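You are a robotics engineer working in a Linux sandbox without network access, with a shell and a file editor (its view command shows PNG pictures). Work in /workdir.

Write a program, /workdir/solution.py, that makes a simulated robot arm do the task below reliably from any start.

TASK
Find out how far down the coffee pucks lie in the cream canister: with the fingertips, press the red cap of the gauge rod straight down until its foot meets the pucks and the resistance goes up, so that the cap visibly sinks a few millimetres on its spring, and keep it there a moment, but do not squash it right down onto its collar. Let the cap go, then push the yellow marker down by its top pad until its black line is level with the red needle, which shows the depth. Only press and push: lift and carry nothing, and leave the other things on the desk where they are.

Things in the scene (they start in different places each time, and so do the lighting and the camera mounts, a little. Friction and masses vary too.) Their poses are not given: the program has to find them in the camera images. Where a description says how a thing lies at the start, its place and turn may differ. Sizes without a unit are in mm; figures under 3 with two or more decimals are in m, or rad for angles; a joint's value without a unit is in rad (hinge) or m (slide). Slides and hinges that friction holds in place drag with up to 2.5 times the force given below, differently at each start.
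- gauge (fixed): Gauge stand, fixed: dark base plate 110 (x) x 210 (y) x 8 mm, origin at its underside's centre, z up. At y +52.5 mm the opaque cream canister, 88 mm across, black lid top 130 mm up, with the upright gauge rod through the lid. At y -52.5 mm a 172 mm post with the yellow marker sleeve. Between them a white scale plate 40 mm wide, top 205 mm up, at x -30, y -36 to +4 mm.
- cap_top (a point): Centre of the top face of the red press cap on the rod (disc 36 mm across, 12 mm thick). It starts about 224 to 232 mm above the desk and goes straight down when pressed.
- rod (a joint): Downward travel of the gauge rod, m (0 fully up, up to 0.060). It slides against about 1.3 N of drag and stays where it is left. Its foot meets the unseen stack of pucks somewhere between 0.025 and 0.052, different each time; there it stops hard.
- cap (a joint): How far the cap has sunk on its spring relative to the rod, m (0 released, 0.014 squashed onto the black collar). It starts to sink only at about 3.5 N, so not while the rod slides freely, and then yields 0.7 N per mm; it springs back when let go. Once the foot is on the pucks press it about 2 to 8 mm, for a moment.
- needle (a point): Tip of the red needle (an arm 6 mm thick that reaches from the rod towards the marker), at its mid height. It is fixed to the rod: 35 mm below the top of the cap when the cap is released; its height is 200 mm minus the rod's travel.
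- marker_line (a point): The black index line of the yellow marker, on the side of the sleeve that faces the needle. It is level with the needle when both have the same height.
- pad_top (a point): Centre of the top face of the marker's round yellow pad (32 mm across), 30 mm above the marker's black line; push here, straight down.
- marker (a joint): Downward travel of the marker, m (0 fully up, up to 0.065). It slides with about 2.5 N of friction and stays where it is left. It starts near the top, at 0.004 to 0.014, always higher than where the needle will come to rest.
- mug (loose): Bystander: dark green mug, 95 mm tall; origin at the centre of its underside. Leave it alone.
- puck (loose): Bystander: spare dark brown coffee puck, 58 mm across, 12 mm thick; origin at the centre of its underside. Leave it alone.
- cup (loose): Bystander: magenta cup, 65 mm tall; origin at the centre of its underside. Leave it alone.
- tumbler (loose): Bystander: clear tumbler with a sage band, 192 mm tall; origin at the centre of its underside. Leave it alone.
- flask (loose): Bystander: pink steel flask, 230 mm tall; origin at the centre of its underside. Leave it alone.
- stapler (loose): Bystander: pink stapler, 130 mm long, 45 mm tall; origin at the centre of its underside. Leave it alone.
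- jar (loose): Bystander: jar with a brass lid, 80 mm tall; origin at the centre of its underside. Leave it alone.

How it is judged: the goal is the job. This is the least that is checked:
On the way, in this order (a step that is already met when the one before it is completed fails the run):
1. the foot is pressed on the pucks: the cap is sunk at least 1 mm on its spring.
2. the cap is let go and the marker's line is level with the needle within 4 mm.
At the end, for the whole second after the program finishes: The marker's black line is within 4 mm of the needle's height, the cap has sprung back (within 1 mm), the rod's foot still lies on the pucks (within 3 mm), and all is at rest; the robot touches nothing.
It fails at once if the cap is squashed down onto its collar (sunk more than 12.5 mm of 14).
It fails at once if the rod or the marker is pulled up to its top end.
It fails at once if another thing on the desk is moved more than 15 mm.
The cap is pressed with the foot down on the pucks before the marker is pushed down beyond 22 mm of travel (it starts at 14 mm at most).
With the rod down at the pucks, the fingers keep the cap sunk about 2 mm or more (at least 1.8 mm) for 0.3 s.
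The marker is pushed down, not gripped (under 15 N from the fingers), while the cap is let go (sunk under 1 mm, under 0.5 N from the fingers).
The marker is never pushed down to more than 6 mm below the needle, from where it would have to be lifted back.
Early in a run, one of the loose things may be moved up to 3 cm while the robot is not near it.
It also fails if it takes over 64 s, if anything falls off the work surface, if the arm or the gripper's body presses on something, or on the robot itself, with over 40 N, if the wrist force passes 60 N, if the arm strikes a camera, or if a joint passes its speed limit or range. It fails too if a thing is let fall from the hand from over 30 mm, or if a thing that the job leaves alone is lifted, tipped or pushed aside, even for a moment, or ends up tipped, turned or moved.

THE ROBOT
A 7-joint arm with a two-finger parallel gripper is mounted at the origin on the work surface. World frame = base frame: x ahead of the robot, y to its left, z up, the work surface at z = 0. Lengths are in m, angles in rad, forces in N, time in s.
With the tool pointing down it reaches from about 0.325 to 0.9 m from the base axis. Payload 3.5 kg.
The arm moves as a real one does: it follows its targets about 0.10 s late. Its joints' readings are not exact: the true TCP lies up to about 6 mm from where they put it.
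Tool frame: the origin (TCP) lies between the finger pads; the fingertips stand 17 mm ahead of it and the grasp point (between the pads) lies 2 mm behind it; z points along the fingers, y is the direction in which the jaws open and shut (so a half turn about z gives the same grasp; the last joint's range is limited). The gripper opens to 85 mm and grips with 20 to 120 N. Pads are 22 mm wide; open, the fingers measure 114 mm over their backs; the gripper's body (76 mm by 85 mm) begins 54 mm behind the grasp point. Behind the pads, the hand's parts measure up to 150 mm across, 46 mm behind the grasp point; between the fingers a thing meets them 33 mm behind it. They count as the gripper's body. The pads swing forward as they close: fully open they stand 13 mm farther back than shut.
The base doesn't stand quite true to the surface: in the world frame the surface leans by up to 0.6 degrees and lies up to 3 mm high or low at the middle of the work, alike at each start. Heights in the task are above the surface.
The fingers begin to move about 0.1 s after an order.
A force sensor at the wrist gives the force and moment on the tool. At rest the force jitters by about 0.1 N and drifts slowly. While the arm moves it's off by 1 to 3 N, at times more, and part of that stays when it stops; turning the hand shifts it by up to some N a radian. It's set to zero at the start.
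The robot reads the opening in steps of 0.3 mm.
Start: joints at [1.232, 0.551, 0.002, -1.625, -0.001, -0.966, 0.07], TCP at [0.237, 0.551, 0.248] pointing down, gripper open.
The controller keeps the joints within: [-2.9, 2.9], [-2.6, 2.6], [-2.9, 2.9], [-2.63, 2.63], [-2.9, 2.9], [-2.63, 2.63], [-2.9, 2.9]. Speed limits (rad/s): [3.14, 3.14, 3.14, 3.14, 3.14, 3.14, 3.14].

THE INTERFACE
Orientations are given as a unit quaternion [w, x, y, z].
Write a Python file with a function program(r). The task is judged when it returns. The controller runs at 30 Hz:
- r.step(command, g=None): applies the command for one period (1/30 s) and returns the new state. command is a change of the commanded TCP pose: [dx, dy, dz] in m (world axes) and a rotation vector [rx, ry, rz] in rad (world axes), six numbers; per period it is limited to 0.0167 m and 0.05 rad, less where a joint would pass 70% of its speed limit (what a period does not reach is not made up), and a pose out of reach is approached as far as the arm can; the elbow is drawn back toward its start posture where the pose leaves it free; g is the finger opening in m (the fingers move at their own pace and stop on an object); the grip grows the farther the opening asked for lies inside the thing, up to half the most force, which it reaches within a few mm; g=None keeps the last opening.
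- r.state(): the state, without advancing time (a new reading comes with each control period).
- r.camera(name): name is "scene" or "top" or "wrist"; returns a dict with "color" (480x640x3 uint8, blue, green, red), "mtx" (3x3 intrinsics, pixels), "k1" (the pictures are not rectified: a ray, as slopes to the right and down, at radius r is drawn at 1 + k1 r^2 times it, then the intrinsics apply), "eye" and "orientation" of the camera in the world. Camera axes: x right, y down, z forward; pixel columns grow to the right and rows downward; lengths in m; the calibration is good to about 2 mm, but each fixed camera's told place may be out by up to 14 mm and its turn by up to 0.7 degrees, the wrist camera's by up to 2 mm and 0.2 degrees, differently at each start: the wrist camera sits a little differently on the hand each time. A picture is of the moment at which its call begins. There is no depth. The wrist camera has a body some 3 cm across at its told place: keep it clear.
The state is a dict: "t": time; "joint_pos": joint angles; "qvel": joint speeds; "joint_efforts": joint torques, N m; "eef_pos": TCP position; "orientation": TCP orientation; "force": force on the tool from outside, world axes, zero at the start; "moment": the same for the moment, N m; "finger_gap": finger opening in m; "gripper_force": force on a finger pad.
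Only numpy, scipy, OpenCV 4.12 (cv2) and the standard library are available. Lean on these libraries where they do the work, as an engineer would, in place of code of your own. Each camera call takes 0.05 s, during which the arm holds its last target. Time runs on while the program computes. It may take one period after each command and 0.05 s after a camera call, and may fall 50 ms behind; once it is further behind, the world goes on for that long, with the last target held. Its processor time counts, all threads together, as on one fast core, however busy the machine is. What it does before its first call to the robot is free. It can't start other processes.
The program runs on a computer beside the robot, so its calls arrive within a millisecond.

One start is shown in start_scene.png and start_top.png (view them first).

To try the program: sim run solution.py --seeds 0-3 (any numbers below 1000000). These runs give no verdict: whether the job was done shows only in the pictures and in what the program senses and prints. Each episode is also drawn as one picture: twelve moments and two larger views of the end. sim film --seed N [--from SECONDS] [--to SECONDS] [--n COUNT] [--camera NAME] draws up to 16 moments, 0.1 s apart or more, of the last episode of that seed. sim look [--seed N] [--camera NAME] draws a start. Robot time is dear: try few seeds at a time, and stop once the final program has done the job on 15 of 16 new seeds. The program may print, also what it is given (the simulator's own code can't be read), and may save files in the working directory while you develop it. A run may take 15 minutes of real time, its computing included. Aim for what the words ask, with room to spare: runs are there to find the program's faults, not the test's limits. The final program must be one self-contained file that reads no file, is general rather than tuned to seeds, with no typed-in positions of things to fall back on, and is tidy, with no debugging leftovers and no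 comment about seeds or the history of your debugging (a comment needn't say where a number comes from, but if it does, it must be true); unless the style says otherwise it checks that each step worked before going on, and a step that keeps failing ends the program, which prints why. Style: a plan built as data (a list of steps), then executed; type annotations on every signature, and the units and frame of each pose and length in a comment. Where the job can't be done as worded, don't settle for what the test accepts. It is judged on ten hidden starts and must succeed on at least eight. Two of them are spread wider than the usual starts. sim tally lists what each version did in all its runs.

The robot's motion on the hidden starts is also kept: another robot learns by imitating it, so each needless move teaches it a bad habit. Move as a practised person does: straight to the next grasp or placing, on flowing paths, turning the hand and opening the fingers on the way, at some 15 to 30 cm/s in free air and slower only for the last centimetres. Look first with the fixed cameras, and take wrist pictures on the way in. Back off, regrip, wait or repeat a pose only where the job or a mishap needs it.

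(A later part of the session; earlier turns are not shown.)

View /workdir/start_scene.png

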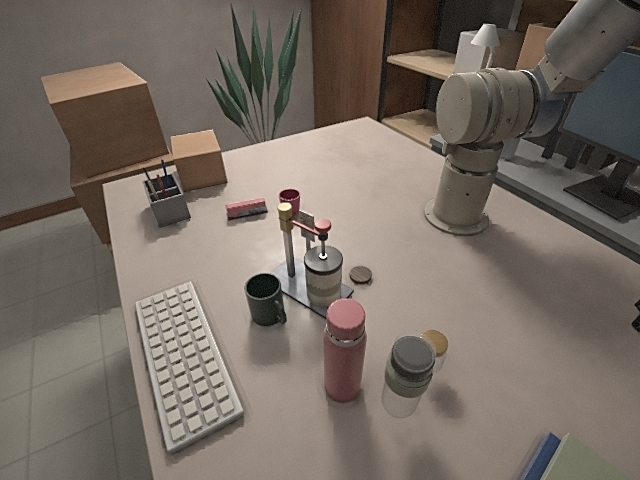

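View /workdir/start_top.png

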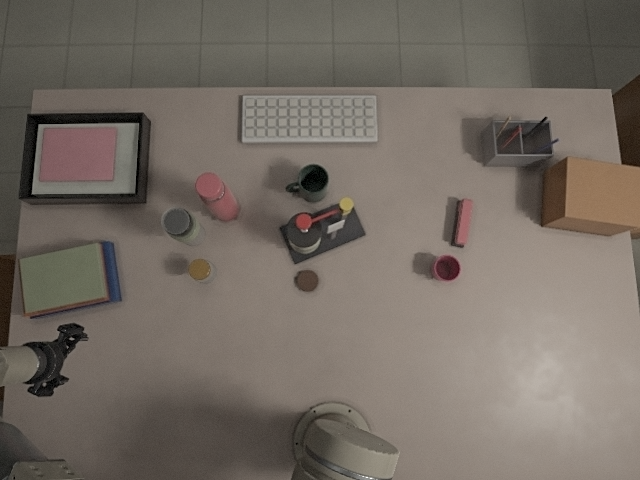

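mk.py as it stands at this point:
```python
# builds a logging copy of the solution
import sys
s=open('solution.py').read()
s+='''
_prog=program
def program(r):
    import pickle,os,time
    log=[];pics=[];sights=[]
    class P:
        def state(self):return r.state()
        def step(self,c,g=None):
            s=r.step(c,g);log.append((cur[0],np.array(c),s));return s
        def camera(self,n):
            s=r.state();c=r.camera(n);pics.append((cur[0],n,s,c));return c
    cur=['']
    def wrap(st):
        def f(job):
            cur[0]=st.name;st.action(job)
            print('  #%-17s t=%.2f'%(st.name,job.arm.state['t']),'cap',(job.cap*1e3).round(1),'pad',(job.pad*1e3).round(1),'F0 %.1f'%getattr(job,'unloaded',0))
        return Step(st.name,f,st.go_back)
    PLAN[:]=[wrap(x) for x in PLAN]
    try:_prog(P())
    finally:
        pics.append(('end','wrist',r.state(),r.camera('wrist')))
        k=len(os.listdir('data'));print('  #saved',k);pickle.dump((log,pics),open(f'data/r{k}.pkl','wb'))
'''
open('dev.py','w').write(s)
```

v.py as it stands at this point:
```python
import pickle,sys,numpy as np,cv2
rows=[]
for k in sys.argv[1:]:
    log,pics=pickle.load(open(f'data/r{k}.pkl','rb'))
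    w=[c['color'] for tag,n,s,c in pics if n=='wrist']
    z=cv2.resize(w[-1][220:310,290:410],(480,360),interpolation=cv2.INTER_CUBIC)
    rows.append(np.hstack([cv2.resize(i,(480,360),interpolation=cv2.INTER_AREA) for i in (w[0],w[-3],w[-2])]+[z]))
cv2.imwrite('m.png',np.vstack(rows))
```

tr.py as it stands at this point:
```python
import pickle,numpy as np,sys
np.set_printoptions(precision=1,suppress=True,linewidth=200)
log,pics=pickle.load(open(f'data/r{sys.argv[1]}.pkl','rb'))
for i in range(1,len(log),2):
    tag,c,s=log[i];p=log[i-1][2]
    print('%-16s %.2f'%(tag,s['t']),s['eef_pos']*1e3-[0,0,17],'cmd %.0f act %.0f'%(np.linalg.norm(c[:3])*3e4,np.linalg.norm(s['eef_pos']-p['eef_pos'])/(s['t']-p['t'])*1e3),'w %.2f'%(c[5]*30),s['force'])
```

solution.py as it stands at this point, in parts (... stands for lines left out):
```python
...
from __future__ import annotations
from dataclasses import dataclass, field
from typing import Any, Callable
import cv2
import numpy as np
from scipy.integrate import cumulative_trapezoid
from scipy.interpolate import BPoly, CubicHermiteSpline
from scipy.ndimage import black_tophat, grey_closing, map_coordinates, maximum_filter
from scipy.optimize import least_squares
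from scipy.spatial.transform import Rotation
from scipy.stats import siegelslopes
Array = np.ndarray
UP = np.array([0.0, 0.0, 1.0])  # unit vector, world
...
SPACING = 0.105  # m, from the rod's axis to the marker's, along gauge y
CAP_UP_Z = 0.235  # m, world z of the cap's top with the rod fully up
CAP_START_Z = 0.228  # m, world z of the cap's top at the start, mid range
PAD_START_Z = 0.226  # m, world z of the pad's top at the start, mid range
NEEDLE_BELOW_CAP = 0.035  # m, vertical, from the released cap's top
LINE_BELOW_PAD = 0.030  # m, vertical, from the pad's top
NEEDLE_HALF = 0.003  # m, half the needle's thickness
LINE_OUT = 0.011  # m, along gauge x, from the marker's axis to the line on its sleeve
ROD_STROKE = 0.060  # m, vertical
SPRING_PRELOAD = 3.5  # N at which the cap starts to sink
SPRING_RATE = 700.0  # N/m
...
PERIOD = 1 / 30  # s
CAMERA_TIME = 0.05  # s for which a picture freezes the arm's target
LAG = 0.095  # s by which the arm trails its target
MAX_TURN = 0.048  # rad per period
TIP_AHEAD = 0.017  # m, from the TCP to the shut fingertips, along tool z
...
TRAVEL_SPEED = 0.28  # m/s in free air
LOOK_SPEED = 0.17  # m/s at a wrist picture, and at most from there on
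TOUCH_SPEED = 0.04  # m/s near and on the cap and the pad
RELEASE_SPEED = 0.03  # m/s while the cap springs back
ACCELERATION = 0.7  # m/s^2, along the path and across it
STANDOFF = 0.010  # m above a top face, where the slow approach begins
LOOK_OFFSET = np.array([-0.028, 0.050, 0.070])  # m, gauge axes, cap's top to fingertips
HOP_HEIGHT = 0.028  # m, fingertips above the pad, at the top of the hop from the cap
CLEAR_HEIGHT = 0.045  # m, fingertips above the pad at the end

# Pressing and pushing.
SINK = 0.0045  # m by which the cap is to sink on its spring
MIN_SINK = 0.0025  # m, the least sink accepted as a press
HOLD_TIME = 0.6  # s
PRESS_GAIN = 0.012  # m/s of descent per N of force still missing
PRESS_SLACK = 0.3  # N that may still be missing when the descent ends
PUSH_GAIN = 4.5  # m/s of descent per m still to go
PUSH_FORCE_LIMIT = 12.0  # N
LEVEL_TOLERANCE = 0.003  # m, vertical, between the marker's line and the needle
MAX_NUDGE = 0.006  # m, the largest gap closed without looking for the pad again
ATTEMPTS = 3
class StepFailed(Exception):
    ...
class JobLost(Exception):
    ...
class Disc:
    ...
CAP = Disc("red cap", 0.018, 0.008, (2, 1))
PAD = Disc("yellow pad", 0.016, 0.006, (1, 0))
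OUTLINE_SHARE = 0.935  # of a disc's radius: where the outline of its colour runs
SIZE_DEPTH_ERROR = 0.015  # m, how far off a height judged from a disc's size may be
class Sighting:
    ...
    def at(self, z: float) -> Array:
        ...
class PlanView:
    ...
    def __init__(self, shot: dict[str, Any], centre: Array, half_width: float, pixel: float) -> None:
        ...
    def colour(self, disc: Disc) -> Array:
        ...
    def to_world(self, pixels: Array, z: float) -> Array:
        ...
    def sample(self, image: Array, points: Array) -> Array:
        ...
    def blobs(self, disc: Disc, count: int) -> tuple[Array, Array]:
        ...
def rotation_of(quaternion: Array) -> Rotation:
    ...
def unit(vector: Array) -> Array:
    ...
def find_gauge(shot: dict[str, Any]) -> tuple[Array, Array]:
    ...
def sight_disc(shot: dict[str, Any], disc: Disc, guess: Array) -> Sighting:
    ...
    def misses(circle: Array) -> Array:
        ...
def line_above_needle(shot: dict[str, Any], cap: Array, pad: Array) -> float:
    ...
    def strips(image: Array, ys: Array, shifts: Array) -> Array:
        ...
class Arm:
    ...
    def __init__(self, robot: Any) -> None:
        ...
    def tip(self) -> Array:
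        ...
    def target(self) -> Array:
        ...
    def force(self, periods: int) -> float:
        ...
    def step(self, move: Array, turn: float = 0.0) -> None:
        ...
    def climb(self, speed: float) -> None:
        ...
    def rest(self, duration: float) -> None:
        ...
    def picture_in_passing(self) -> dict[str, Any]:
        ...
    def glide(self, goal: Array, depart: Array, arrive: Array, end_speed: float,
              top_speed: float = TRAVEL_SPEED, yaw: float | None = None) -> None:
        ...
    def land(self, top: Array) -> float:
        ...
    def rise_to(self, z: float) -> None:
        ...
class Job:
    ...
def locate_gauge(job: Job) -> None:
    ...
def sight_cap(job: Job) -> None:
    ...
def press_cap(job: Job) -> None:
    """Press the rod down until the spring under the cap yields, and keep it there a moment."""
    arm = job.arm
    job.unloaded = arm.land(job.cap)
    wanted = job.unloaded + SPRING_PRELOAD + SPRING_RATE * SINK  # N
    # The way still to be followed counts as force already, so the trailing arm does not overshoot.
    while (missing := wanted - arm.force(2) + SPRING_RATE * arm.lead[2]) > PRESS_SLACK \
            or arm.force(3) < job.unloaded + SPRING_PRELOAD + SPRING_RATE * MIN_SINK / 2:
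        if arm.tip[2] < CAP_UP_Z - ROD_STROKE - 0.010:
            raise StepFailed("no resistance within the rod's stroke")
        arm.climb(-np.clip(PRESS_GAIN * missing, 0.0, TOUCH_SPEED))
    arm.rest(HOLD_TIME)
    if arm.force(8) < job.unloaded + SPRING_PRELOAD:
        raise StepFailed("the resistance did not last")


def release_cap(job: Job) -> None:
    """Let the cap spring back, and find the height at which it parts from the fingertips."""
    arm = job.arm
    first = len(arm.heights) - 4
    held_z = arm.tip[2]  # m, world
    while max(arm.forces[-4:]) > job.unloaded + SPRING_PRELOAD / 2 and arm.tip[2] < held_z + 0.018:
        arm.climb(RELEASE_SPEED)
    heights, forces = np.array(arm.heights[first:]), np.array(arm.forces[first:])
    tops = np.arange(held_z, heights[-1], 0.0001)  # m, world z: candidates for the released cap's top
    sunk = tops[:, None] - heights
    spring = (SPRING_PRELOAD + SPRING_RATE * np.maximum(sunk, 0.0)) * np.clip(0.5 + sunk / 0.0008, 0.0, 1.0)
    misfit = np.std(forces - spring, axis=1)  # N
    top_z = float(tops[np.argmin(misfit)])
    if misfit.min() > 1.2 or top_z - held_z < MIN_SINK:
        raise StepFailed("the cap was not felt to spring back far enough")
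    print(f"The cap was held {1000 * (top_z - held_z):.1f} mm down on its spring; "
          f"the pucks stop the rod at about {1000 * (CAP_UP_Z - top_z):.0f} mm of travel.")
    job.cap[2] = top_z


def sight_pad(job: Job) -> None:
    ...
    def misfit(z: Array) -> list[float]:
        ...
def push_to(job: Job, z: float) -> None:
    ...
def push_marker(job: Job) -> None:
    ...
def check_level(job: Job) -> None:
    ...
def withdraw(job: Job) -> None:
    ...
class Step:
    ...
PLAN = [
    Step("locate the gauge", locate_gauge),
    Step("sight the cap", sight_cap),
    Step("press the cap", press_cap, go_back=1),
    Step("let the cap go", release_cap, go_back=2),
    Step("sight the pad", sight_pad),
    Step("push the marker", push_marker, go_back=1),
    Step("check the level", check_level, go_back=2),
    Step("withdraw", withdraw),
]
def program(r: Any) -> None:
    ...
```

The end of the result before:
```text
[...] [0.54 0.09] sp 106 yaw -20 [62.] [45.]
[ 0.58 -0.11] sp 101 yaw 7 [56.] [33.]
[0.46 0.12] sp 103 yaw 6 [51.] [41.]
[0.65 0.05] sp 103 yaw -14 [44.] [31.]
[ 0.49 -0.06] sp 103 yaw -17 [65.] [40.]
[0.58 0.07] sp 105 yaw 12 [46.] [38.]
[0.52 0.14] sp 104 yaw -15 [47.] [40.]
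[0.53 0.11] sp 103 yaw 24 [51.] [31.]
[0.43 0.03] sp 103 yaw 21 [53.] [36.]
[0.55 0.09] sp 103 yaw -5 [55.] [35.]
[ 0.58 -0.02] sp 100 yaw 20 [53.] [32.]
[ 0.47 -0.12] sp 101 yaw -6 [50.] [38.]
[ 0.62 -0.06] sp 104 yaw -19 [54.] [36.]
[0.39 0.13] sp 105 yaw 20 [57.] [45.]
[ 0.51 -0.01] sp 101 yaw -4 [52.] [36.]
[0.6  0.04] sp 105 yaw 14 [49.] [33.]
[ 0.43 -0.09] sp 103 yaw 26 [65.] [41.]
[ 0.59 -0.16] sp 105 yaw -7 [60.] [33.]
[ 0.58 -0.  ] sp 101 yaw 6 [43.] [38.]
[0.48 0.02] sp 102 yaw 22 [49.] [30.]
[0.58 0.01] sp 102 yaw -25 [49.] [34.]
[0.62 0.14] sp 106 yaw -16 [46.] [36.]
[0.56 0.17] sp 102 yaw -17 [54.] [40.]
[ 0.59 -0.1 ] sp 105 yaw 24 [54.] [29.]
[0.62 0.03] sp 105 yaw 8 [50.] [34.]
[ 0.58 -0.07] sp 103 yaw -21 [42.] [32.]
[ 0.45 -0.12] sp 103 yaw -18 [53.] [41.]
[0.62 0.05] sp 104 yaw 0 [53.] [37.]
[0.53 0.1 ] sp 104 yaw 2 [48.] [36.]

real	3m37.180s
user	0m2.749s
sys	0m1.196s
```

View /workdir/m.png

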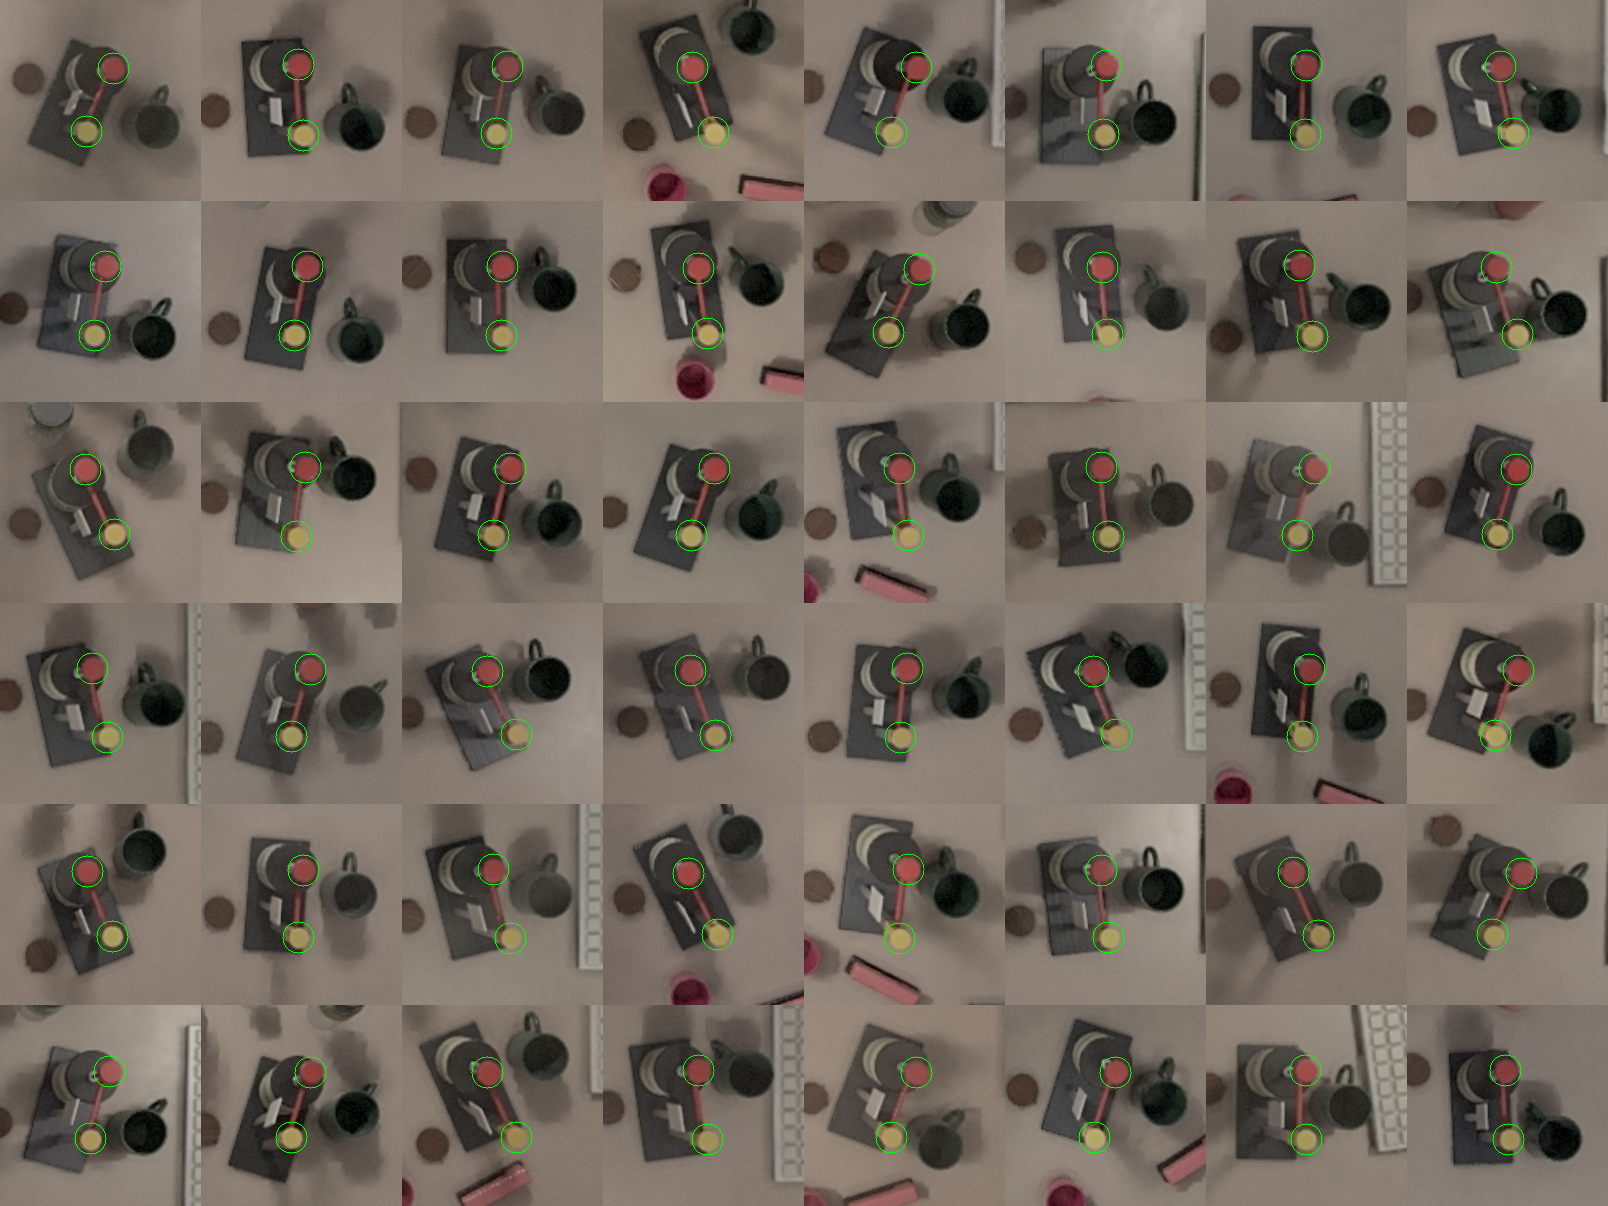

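```bash
cd /workdir; python3 - <<'E'
s=open('solution.py').read()
a=s.index('    # The way still to be followed');b=s.index('def release_cap')
s=s[:a]+'''    enough = job.unloaded + SPRING_PRELOAD + SPRING_RATE * MIN_SINK  # N
    held = 0.0  # s
    while held < HOLD_TIME:
        if arm.tip[2] < CAP_UP_Z - ROD_STROKE - 0.010:
            raise StepFailed("no resistance within the rod's stroke")
        # The way still to be followed counts as force already, so the trailing arm does not overshoot.
        missing = wanted - arm.force(2) + SPRING_RATE * arm.lead[2]  # N
        arm.climb(-min(PRESS_GAIN * missing, TOUCH_SPEED) if missing > PRESS_SLACK else 0.0)
        held = held + PERIOD if arm.force(3) > enough else 0.0


'''+s[b:]
s=s.replace("HOLD_TIME = 0.6  # s","HOLD_TIME = 0.7  # s for which the cap stays sunk at least that far")
open('solution.py','w').write(s)
E
python3 mk.py; sim run dev.py --seeds 122,132,136,112; python3 v.py 5 6 7 8; python3 tr.py 5 | tail -n +30
```

View /workdir/m.png

```text
seed 122: ran (9.52 s)
  peaks (forces smoothed over 0.04 s; joint_speed as a share of its limit): {'wrist_N': 7.41, 'joint_speed': 0.16}
  printed:
      #locate the gauge  t=0.00 cap [614.  60. 228.] pad [584.6 -40.1 226. ] F0 0.0
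      #sight the cap     t=2.53 cap [625.   61.7 228. ] pad [595.6 -38.4 226. ] F0 0.0
      #press the cap     t=4.93 cap [625.   61.7 228. ] pad [595.6 -38.4 226. ] F0 -0.1
    The cap was held 5.3 mm down on its spring; the pucks stop the rod at about 34 mm of travel.
      #let the cap go    t=5.37 cap [625.   61.7 201. ] pad [595.6 -38.4 226. ] F0 -0.1
      #sight the pad     t=5.98 cap [625.   61.7 201. ] pad [596.2 -38.9 220.5] F0 -0.1
      #push the marker   t=7.38 cap [625.   61.7 201. ] pad [596.2 -38.9 196. ] F0 0.2
    The marker's line is level with the needle (-0.5 mm).
      #check the level   t=7.38 cap [625.   61.7 201. ] pad [596.2 -38.9 196. ] F0 0.2
      #withdraw          t=8.17 cap [625.   61.7 201. ] pad [596.2 -38.9 196. ] F0 0.2
      #saved 5
seed 132: ran (9.18 s)
  peaks (forces smoothed over 0.04 s; joint_speed as a share of its limit): {'wrist_N': 7.24, 'joint_speed': 0.19}
  printed:
      #locate the gauge  t=0.00 cap [402. 140. 228.] pad [438.3  42.  226. ] F0 0.0
      #sight the cap     t=1.90 cap [396.3 142.7 228. ] pad [432.6  44.7 226. ] F0 0.0
      #press the cap     t=4.40 cap [396.3 142.7 228. ] pad [432.6  44.7 226. ] F0 0.2
    The cap was held 5.7 mm down on its spring; the pucks stop the rod at about 39 mm of travel.
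      #let the cap go    t=4.83 cap [396.3 142.7 196.3] pad [432.6  44.7 226. ] F0 0.2
      #sight the pad     t=5.48 cap [396.3 142.7 196.3] pad [430.1  43.4 222. ] F0 0.2
      #push the marker   t=7.05 cap [396.3 142.7 196.3] pad [430.1  43.4 191.3] F0 0.4
    The marker's line is level with the needle (+0.2 mm).
      #check the level   t=7.05 cap [396.3 142.7 196.3] pad [430.1  43.4 191.3] F0 0.4
      #withdraw          t=7.83 cap [396.3 142.7 196.3] pad [430.1  43.4 191.3] F0 0.4
      #saved 6
seed 136: ran (9.85 s)
  peaks (forces smoothed over 0.04 s; joint_speed as a share of its limit): {'wrist_N': 7.39, 'joint_speed': 0.19}
  printed:
      #locate the gauge  t=0.00 cap [ 578. -144.  228.] pad [ 566.5 -248.5  226. ] F0 0.0
      #sight the cap     t=3.03 cap [ 565.4 -157.3  228. ] pad [ 553.9 -261.8  226. ] F0 0.0
      #press the cap     t=5.33 cap [ 565.4 -157.3  228. ] pad [ 553.9 -261.8  226. ] F0 0.3
    The cap was held 5.3 mm down on its spring; the pucks stop the rod at about 29 mm of travel.
      #let the cap go    t=5.77 cap [ 565.4 -157.3  206.5] pad [ 553.9 -261.8  226. ] F0 0.3
      #sight the pad     t=6.35 cap [ 565.4 -157.3  206.5] pad [ 552.6 -261.9  226.7] F0 0.3
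      #push the marker   t=7.72 cap [ 565.4 -157.3  206.5] pad [ 552.6 -261.9  201.5] F0 0.5
    The marker's line is level with the needle (+0.4 mm).
      #check the level   t=7.72 cap [ 565.4 -157.3  206.5] pad [ 552.6 -261.9  201.5] F0 0.5
      #withdraw          t=8.50 cap [ 565.4 -157.3  206.5] pad [ 552.6 -261.9  201.5] F0 0.5
      #saved 7
seed 112: ran (8.98 s)
  peaks (forces smoothed over 0.04 s; joint_speed as a share of its limit): {'wrist_N': 7.64, 'joint_speed': 0.22}
  printed:
      #locate the gauge  t=0.00 cap [546. 196. 228.] pad [500.4 100.1 226. ] F0 0.0
      #sight the cap     t=2.03 cap [543.7 171.4 228. ] pad [498.1  75.5 226. ] F0 0.0
      #press the cap     t=4.47 cap [543.7 171.4 228. ] pad [498.1  75.5 226. ] F0 0.5
    The cap was held 6.0 mm down on its spring; the pucks stop the rod at about 32 mm of travel.
      #let the cap go    t=4.90 cap [543.7 171.4 203.1] pad [498.1  75.5 226. ] F0 0.5
      #sight the pad     t=5.52 cap [543.7 171.4 203.1] pad [497.2  77.9 221.3] F0 0.5
      #push the marker   t=6.85 cap [543.7 171.4 203.1] pad [497.2  77.9 198.1] F0 0.5
    The marker's line is level with the needle (-0.5 mm).
      #check the level   t=6.85 cap [543.7 171.4 203.1] pad [497.2  77.9 198.1] F0 0.5
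      #withdraw          t=7.63 cap [543.7 171.4 203.1] pad [497.2  77.9 198.1] F0 0.5
      #saved 8
seed 112 drawn, picture: /workdir/pics/film_9_112.png
seed 122 drawn, picture: /workdir/pics/film_9_122.png
seed 132 drawn, picture: /workdir/pics/film_9_132.png
seed 136 drawn, picture: /workdir/pics/film_9_136.png
4 run
sight the cap    2.05 [543.5 217.  318.8] cmd 278 act 278 w -0.50 [-0.6  0.   0.8]
sight the cap    2.12 [554.6 201.9 317.9] cmd 278 act 282 w -0.43 [-1.3 -0.4  0.2]
sight the cap    2.18 [565.3 186.  316.8] cmd 278 act 290 w -0.35 [-1.8 -2.3  0.2]
sight the cap    2.25 [575.5 170.3 315.1] cmd 278 act 278 w -0.26 [-0.7 -0.7 -0.7]
sight the cap    2.32 [584.8 154.9 312.7] cmd 249 act 272 w -0.17 [-0.5 -1.3 -1. ]
sight the cap    2.38 [592.5 139.2 309.7] cmd 203 act 263 w -0.08 [-1.5 -1.  -1.2]
sight the cap    2.45 [598.4 124.5 306.2] cmd 314 act 233 w 0.00 [-1.5 -2.   0.1]
press the cap    2.57 [604.6 103.3 300.8] cmd 167 act 171 w 0.00 [-1.4 -3.5 -0.6]
press the cap    2.63 [607.6  95.8 298.4] cmd 167 act 134 w 0.00 [-0.5 -0.1  0.6]
press the cap    2.70 [611.   84.8 294.2] cmd 167 act 194 w 0.00 [-0.5 -1.9 -0.2]
press the cap    2.77 [614.8  75.7 288.3] cmd 167 act 165 w 0.00 [-0.5 -1.9  0.6]
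press the cap    2.83 [618.5  70.1 279.6] cmd 167 act 169 w 0.00 [-1.1 -1.2  0.1]
press the cap    2.90 [621.4  66.5 268.7] cmd 162 act 179 w 0.00 [-0.9 -1.5  0.7]
press the cap    2.97 [623.3  64.5 257.3] cmd 118 act 174 w 0.00 [-1.1 -0.   0.2]
press the cap    3.03 [623.9  63.8 246.9] cmd 73 act 149 w 0.00 [-0.5 -2.  -1.1]
press the cap    3.10 [624.   63.9 239.6] cmd 36 act 94 w 0.00 [-1.1 -1.5 -1. ]
press the cap    3.17 [624.3  64.1 236.1] cmd 40 act 40 w 0.00 [-1.  -1.5 -1.2]
press the cap    3.23 [625.1  64.  234.8] cmd 40 act 21 w 0.00 [-1.2 -1.   0.4]
press the cap    3.30 [625.6  64.  233. ] cmd 40 act 33 w 0.00 [-1.1 -1.2  0.1]
press the cap    3.37 [625.5  63.9 230.6] cmd 40 act 36 w 0.00 [-1.2 -0.9 -0.1]
press the cap    3.43 [625.5  63.9 228. ] cmd 39 act 39 w 0.00 [-1.6 -0.   1.2]
press the cap    3.50 [625.5  63.9 225.2] cmd 35 act 44 w 0.00 [-2.2 -0.8  0.9]
press the cap    3.57 [625.5  63.8 222.4] cmd 38 act 40 w 0.00 [-1.4 -0.6  1. ]
press the cap    3.63 [625.5  63.8 219.9] cmd 36 act 38 w 0.00 [-1.4 -0.4  1.3]
press the cap    3.70 [625.4  63.8 217.3] cmd 34 act 38 w 0.00 [-1.1 -0.   1.7]
press the cap    3.77 [625.4  63.8 214.9] cmd 34 act 35 w 0.00 [-1.1  0.2  0.9]
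press the cap    3.83 [625.4  63.7 212.6] cmd 38 act 34 w 0.00 [-1.8  0.   0.9]
press the cap    3.90 [625.4  63.5 210.3] cmd 36 act 36 w 0.00 [-1.1 -0.2  1.2]
press the cap    3.97 [625.4  63.5 207.7] cmd 36 act 38 w 0.00 [-0.8 -0.1  0.9]
press the cap    4.03 [625.3  63.5 205.3] cmd 36 act 36 w 0.00 [-1.4 -0.1  1.5]
press the cap    4.10 [625.3  63.5 202.9] cmd 36 act 37 w 0.00 [-1.2  0.2  0.5]
press the cap    4.17 [625.3  63.5 200.5] cmd 40 act 33 w 0.00 [-1.6  0.5  3.7]
press the cap    4.23 [625.3  63.5 198.6] cmd 0 act 30 w 0.00 [-2.5  0.4  5.3]
press the cap    4.30 [625.3  63.5 196.8] cmd 8 act 23 w 0.00 [-2.2  0.7  6. ]
press the cap    4.37 [625.3  63.5 196.4] cmd 0 act 2 w 0.00 [-2.5  0.7  6.6]
press the cap    4.43 [625.4  63.5 195.9] cmd 0 act 10 w 0.00 [-2.7  0.9  7.1]
press the cap    4.50 [625.3  63.5 195.6] cmd 0 act 2 w 0.00 [-2.5  0.8  6.8]
press the cap    4.57 [625.3  63.5 195.6] cmd 0 act 2 w 0.00 [-2.8  0.7  6.9]
press the cap    4.63 [625.4  63.5 195.7] cmd 0 act 1 w 0.00 [-2.6  0.6  7. ]
press the cap    4.70 [625.3  63.5 195.7] cmd 0 act 0 w 0.00 [-2.8  0.8  7. ]
press the cap    4.77 [625.4  63.5 195.7] cmd 0 act 0 w 0.00 [-2.5  0.7  6.9]
press the cap    4.83 [625.4  63.5 195.7] cmd 0 act 1 w 0.00 [-2.6  0.8  7. ]
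press the cap    4.90 [625.4  63.5 195.7] cmd 0 act 0 w 0.00 [-2.6  0.7  7.1]
let the cap go   4.97 [625.4  63.5 195.7] cmd 23 act 1 w 0.00 [-2.6  0.8  6.9]
let the cap go   5.03 [625.4  63.5 195.9] cmd 30 act 4 w 0.00 [-3.2  0.5  6.8]
let the cap go   5.10 [625.4  63.5 197. ] cmd 30 act 21 w 0.00 [-2.1  0.1  5.5]
let the cap go   5.17 [625.3  63.5 198.8] cmd 30 act 28 w 0.00 [-0.7  0.8  4.2]
let the cap go   5.23 [625.3  63.5 200.7] cmd 30 act 30 w 0.00 [-1.   0.5  3. ]
let the cap go   5.30 [624.6  62.9 202.5] cmd 30 act 30 w 0.00 [-1.7 -1.1 -0.2]
let the cap go   5.37 [624.6  62.6 204.6] cmd 30 act 33 w 0.00 [-1.6 -1.3  0. ]
sight the pad    5.43 [624.8  62.8 207. ] cmd 66 act 37 w 0.00 [-1.  -1.1 -0.1]
sight the pad    5.50 [624.6  63.1 209.7] cmd 113 act 46 w 0.00 [-1.2 -1.1 -0.9]
sight the pad    5.57 [624.1  62.8 214.7] cmd 160 act 87 w 0.00 [-1.  -0.2 -1.3]
sight the pad    5.63 [623.8  61.5 223.2] cmd 170 act 142 w 0.00 [-0.6  0.  -1.1]
sight the pad    5.70 [623.5  57.7 234.1] cmd 165 act 183 w 0.00 [-0.3  0.5  0.4]
sight the pad    5.77 [622.5  50.7 244.4] cmd 169 act 186 w 0.00 [-0.5  0.2  0.5]
sight the pad    5.83 [620.5  41.8 251.6] cmd 171 act 172 w 0.00 [-1.4 -0.8  0.1]
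sight the pad    5.90 [617.7  31.8 255.4] cmd 300 act 168 w 0.00 [-1.1 -1.   0.3]
push the marker  6.02 [610.1  10.8 255.7] cmd 165 act 183 w 0.00 [-1.7 -3.5  0.4]
push the marker  6.08 [607.5   2.1 255.2] cmd 165 act 140 w 0.00 [-0.9  0.4  0.1]
push the marker  6.15 [604.6  -9.2 254.4] cmd 165 act 184 w 0.00 [-1.1 -0.8 -0. ]
push the marker  6.22 [601.8 -20.  251.6] cmd 159 act 166 w 0.00 [-2.1 -1.5  1.2]
push the marker  6.28 [599.2 -28.9 246.6] cmd 115 act 157 w 0.00 [-2.2 -1.2 -0.1]
push the marker  6.35 [597.  -36.  240.4] cmd 72 act 140 w 0.00 [-1.6 -2.7  0.1]
push the marker  6.42 [595.5 -39.5 234. ] cmd 40 act 102 w 0.00 [-1.1 -1.4 -0.8]
push the marker  6.48 [595.1 -40.1 229.5] cmd 40 act 58 w 0.00 [-1.2 -1.3 -0.8]
push the marker  6.55 [595.8 -39.2 226.9] cmd 40 act 41 w 0.00 [-1.  -1.  -0.4]
push the marker  6.62 [596.3 -38.3 224.7] cmd 40 act 36 w 0.00 [-1.4 -0.3  0.2]
push the marker  6.68 [596.3 -38.  222.2] cmd 40 act 38 w 0.00 [-1.  -1.2  0.4]
push the marker  6.75 [596.3 -38.1 220.2] cmd 40 act 30 w 0.00 [-2.1  0.5  5.7]
push the marker  6.82 [596.3 -38.1 217.7] cmd 40 act 42 w 0.00 [-2.7  0.5  5.8]
push the marker  6.88 [596.3 -38.1 214.8] cmd 40 act 41 w 0.00 [-2.7  0.8  5. ]
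push the marker  6.95 [596.3 -38.1 212.2] cmd 40 act 40 w 0.00 [-1.8  0.2  5.8]
push the marker  7.02 [596.3 -38.1 209.5] cmd 40 act 40 w 0.00 [-1.8  0.4  5.4]
push the marker  7.08 [596.2 -38.1 206.8] cmd 40 act 40 w 0.00 [-2.   0.3  5. ]
push the marker  7.15 [596.2 -38.1 204.1] cmd 40 act 40 w 0.00 [-3.1  0.7  5.4]
push the marker  7.22 [596.2 -38.1 201.4] cmd 30 act 40 w 0.00 [-2.9  0.1  5.6]
push the marker  7.28 [596.2 -38.  198.9] cmd 18 act 36 w 0.00 [-2.5  0.2  5.4]
push the marker  7.35 [596.2 -38.1 197. ] cmd 8 act 26 w 0.00 [-2.3  0.6  4.9]
withdraw         7.47 [596.2 -38.1 195.6] cmd 0 act 9 w 0.00 [-2.1  0.4  5.2]
withdraw         7.53 [596.1 -38.  195.5] cmd 36 act 0 w 0.00 [-2.5  0.1  4.6]
withdraw         7.60 [596.1 -38.1 195.6] cmd 85 act 2 w 0.00 [-1.5 -0.4  1.8]
withdraw         7.67 [594.7 -38.4 197.3] cmd 133 act 48 w 0.00 [-1.5 -1.7 -0.6]
withdraw         7.73 [594.4 -38.8 203.9] cmd 176 act 120 w 0.00 [-0.7 -1.2 -0.3]
withdraw         7.80 [595.2 -38.9 214.7] cmd 133 act 175 w 0.00 [-1.4 -0.2  0.4]
withdraw         7.87 [596.5 -39.1 226.9] cmd 85 act 179 w 0.00 [-0.7 -1.1  1.6]
withdraw         7.93 [597.2 -39.2 236.1] cmd 36 act 122 w 0.00 [-0.8 -1.5  0.6]
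withdraw         8.00 [597.1 -39.1 240.8] cmd 0 act 56 w 0.00 [-1.3 -1.2  1.2]
withdraw         8.07 [596.6 -39.  241.7] cmd 0 act 10 w 0.00 [-1.3 -1.1 -0. ]
withdraw         8.13 [596.  -38.8 240.8] cmd 0 act 13 w 0.00 [-1.2 -1.7 -0.6]
```

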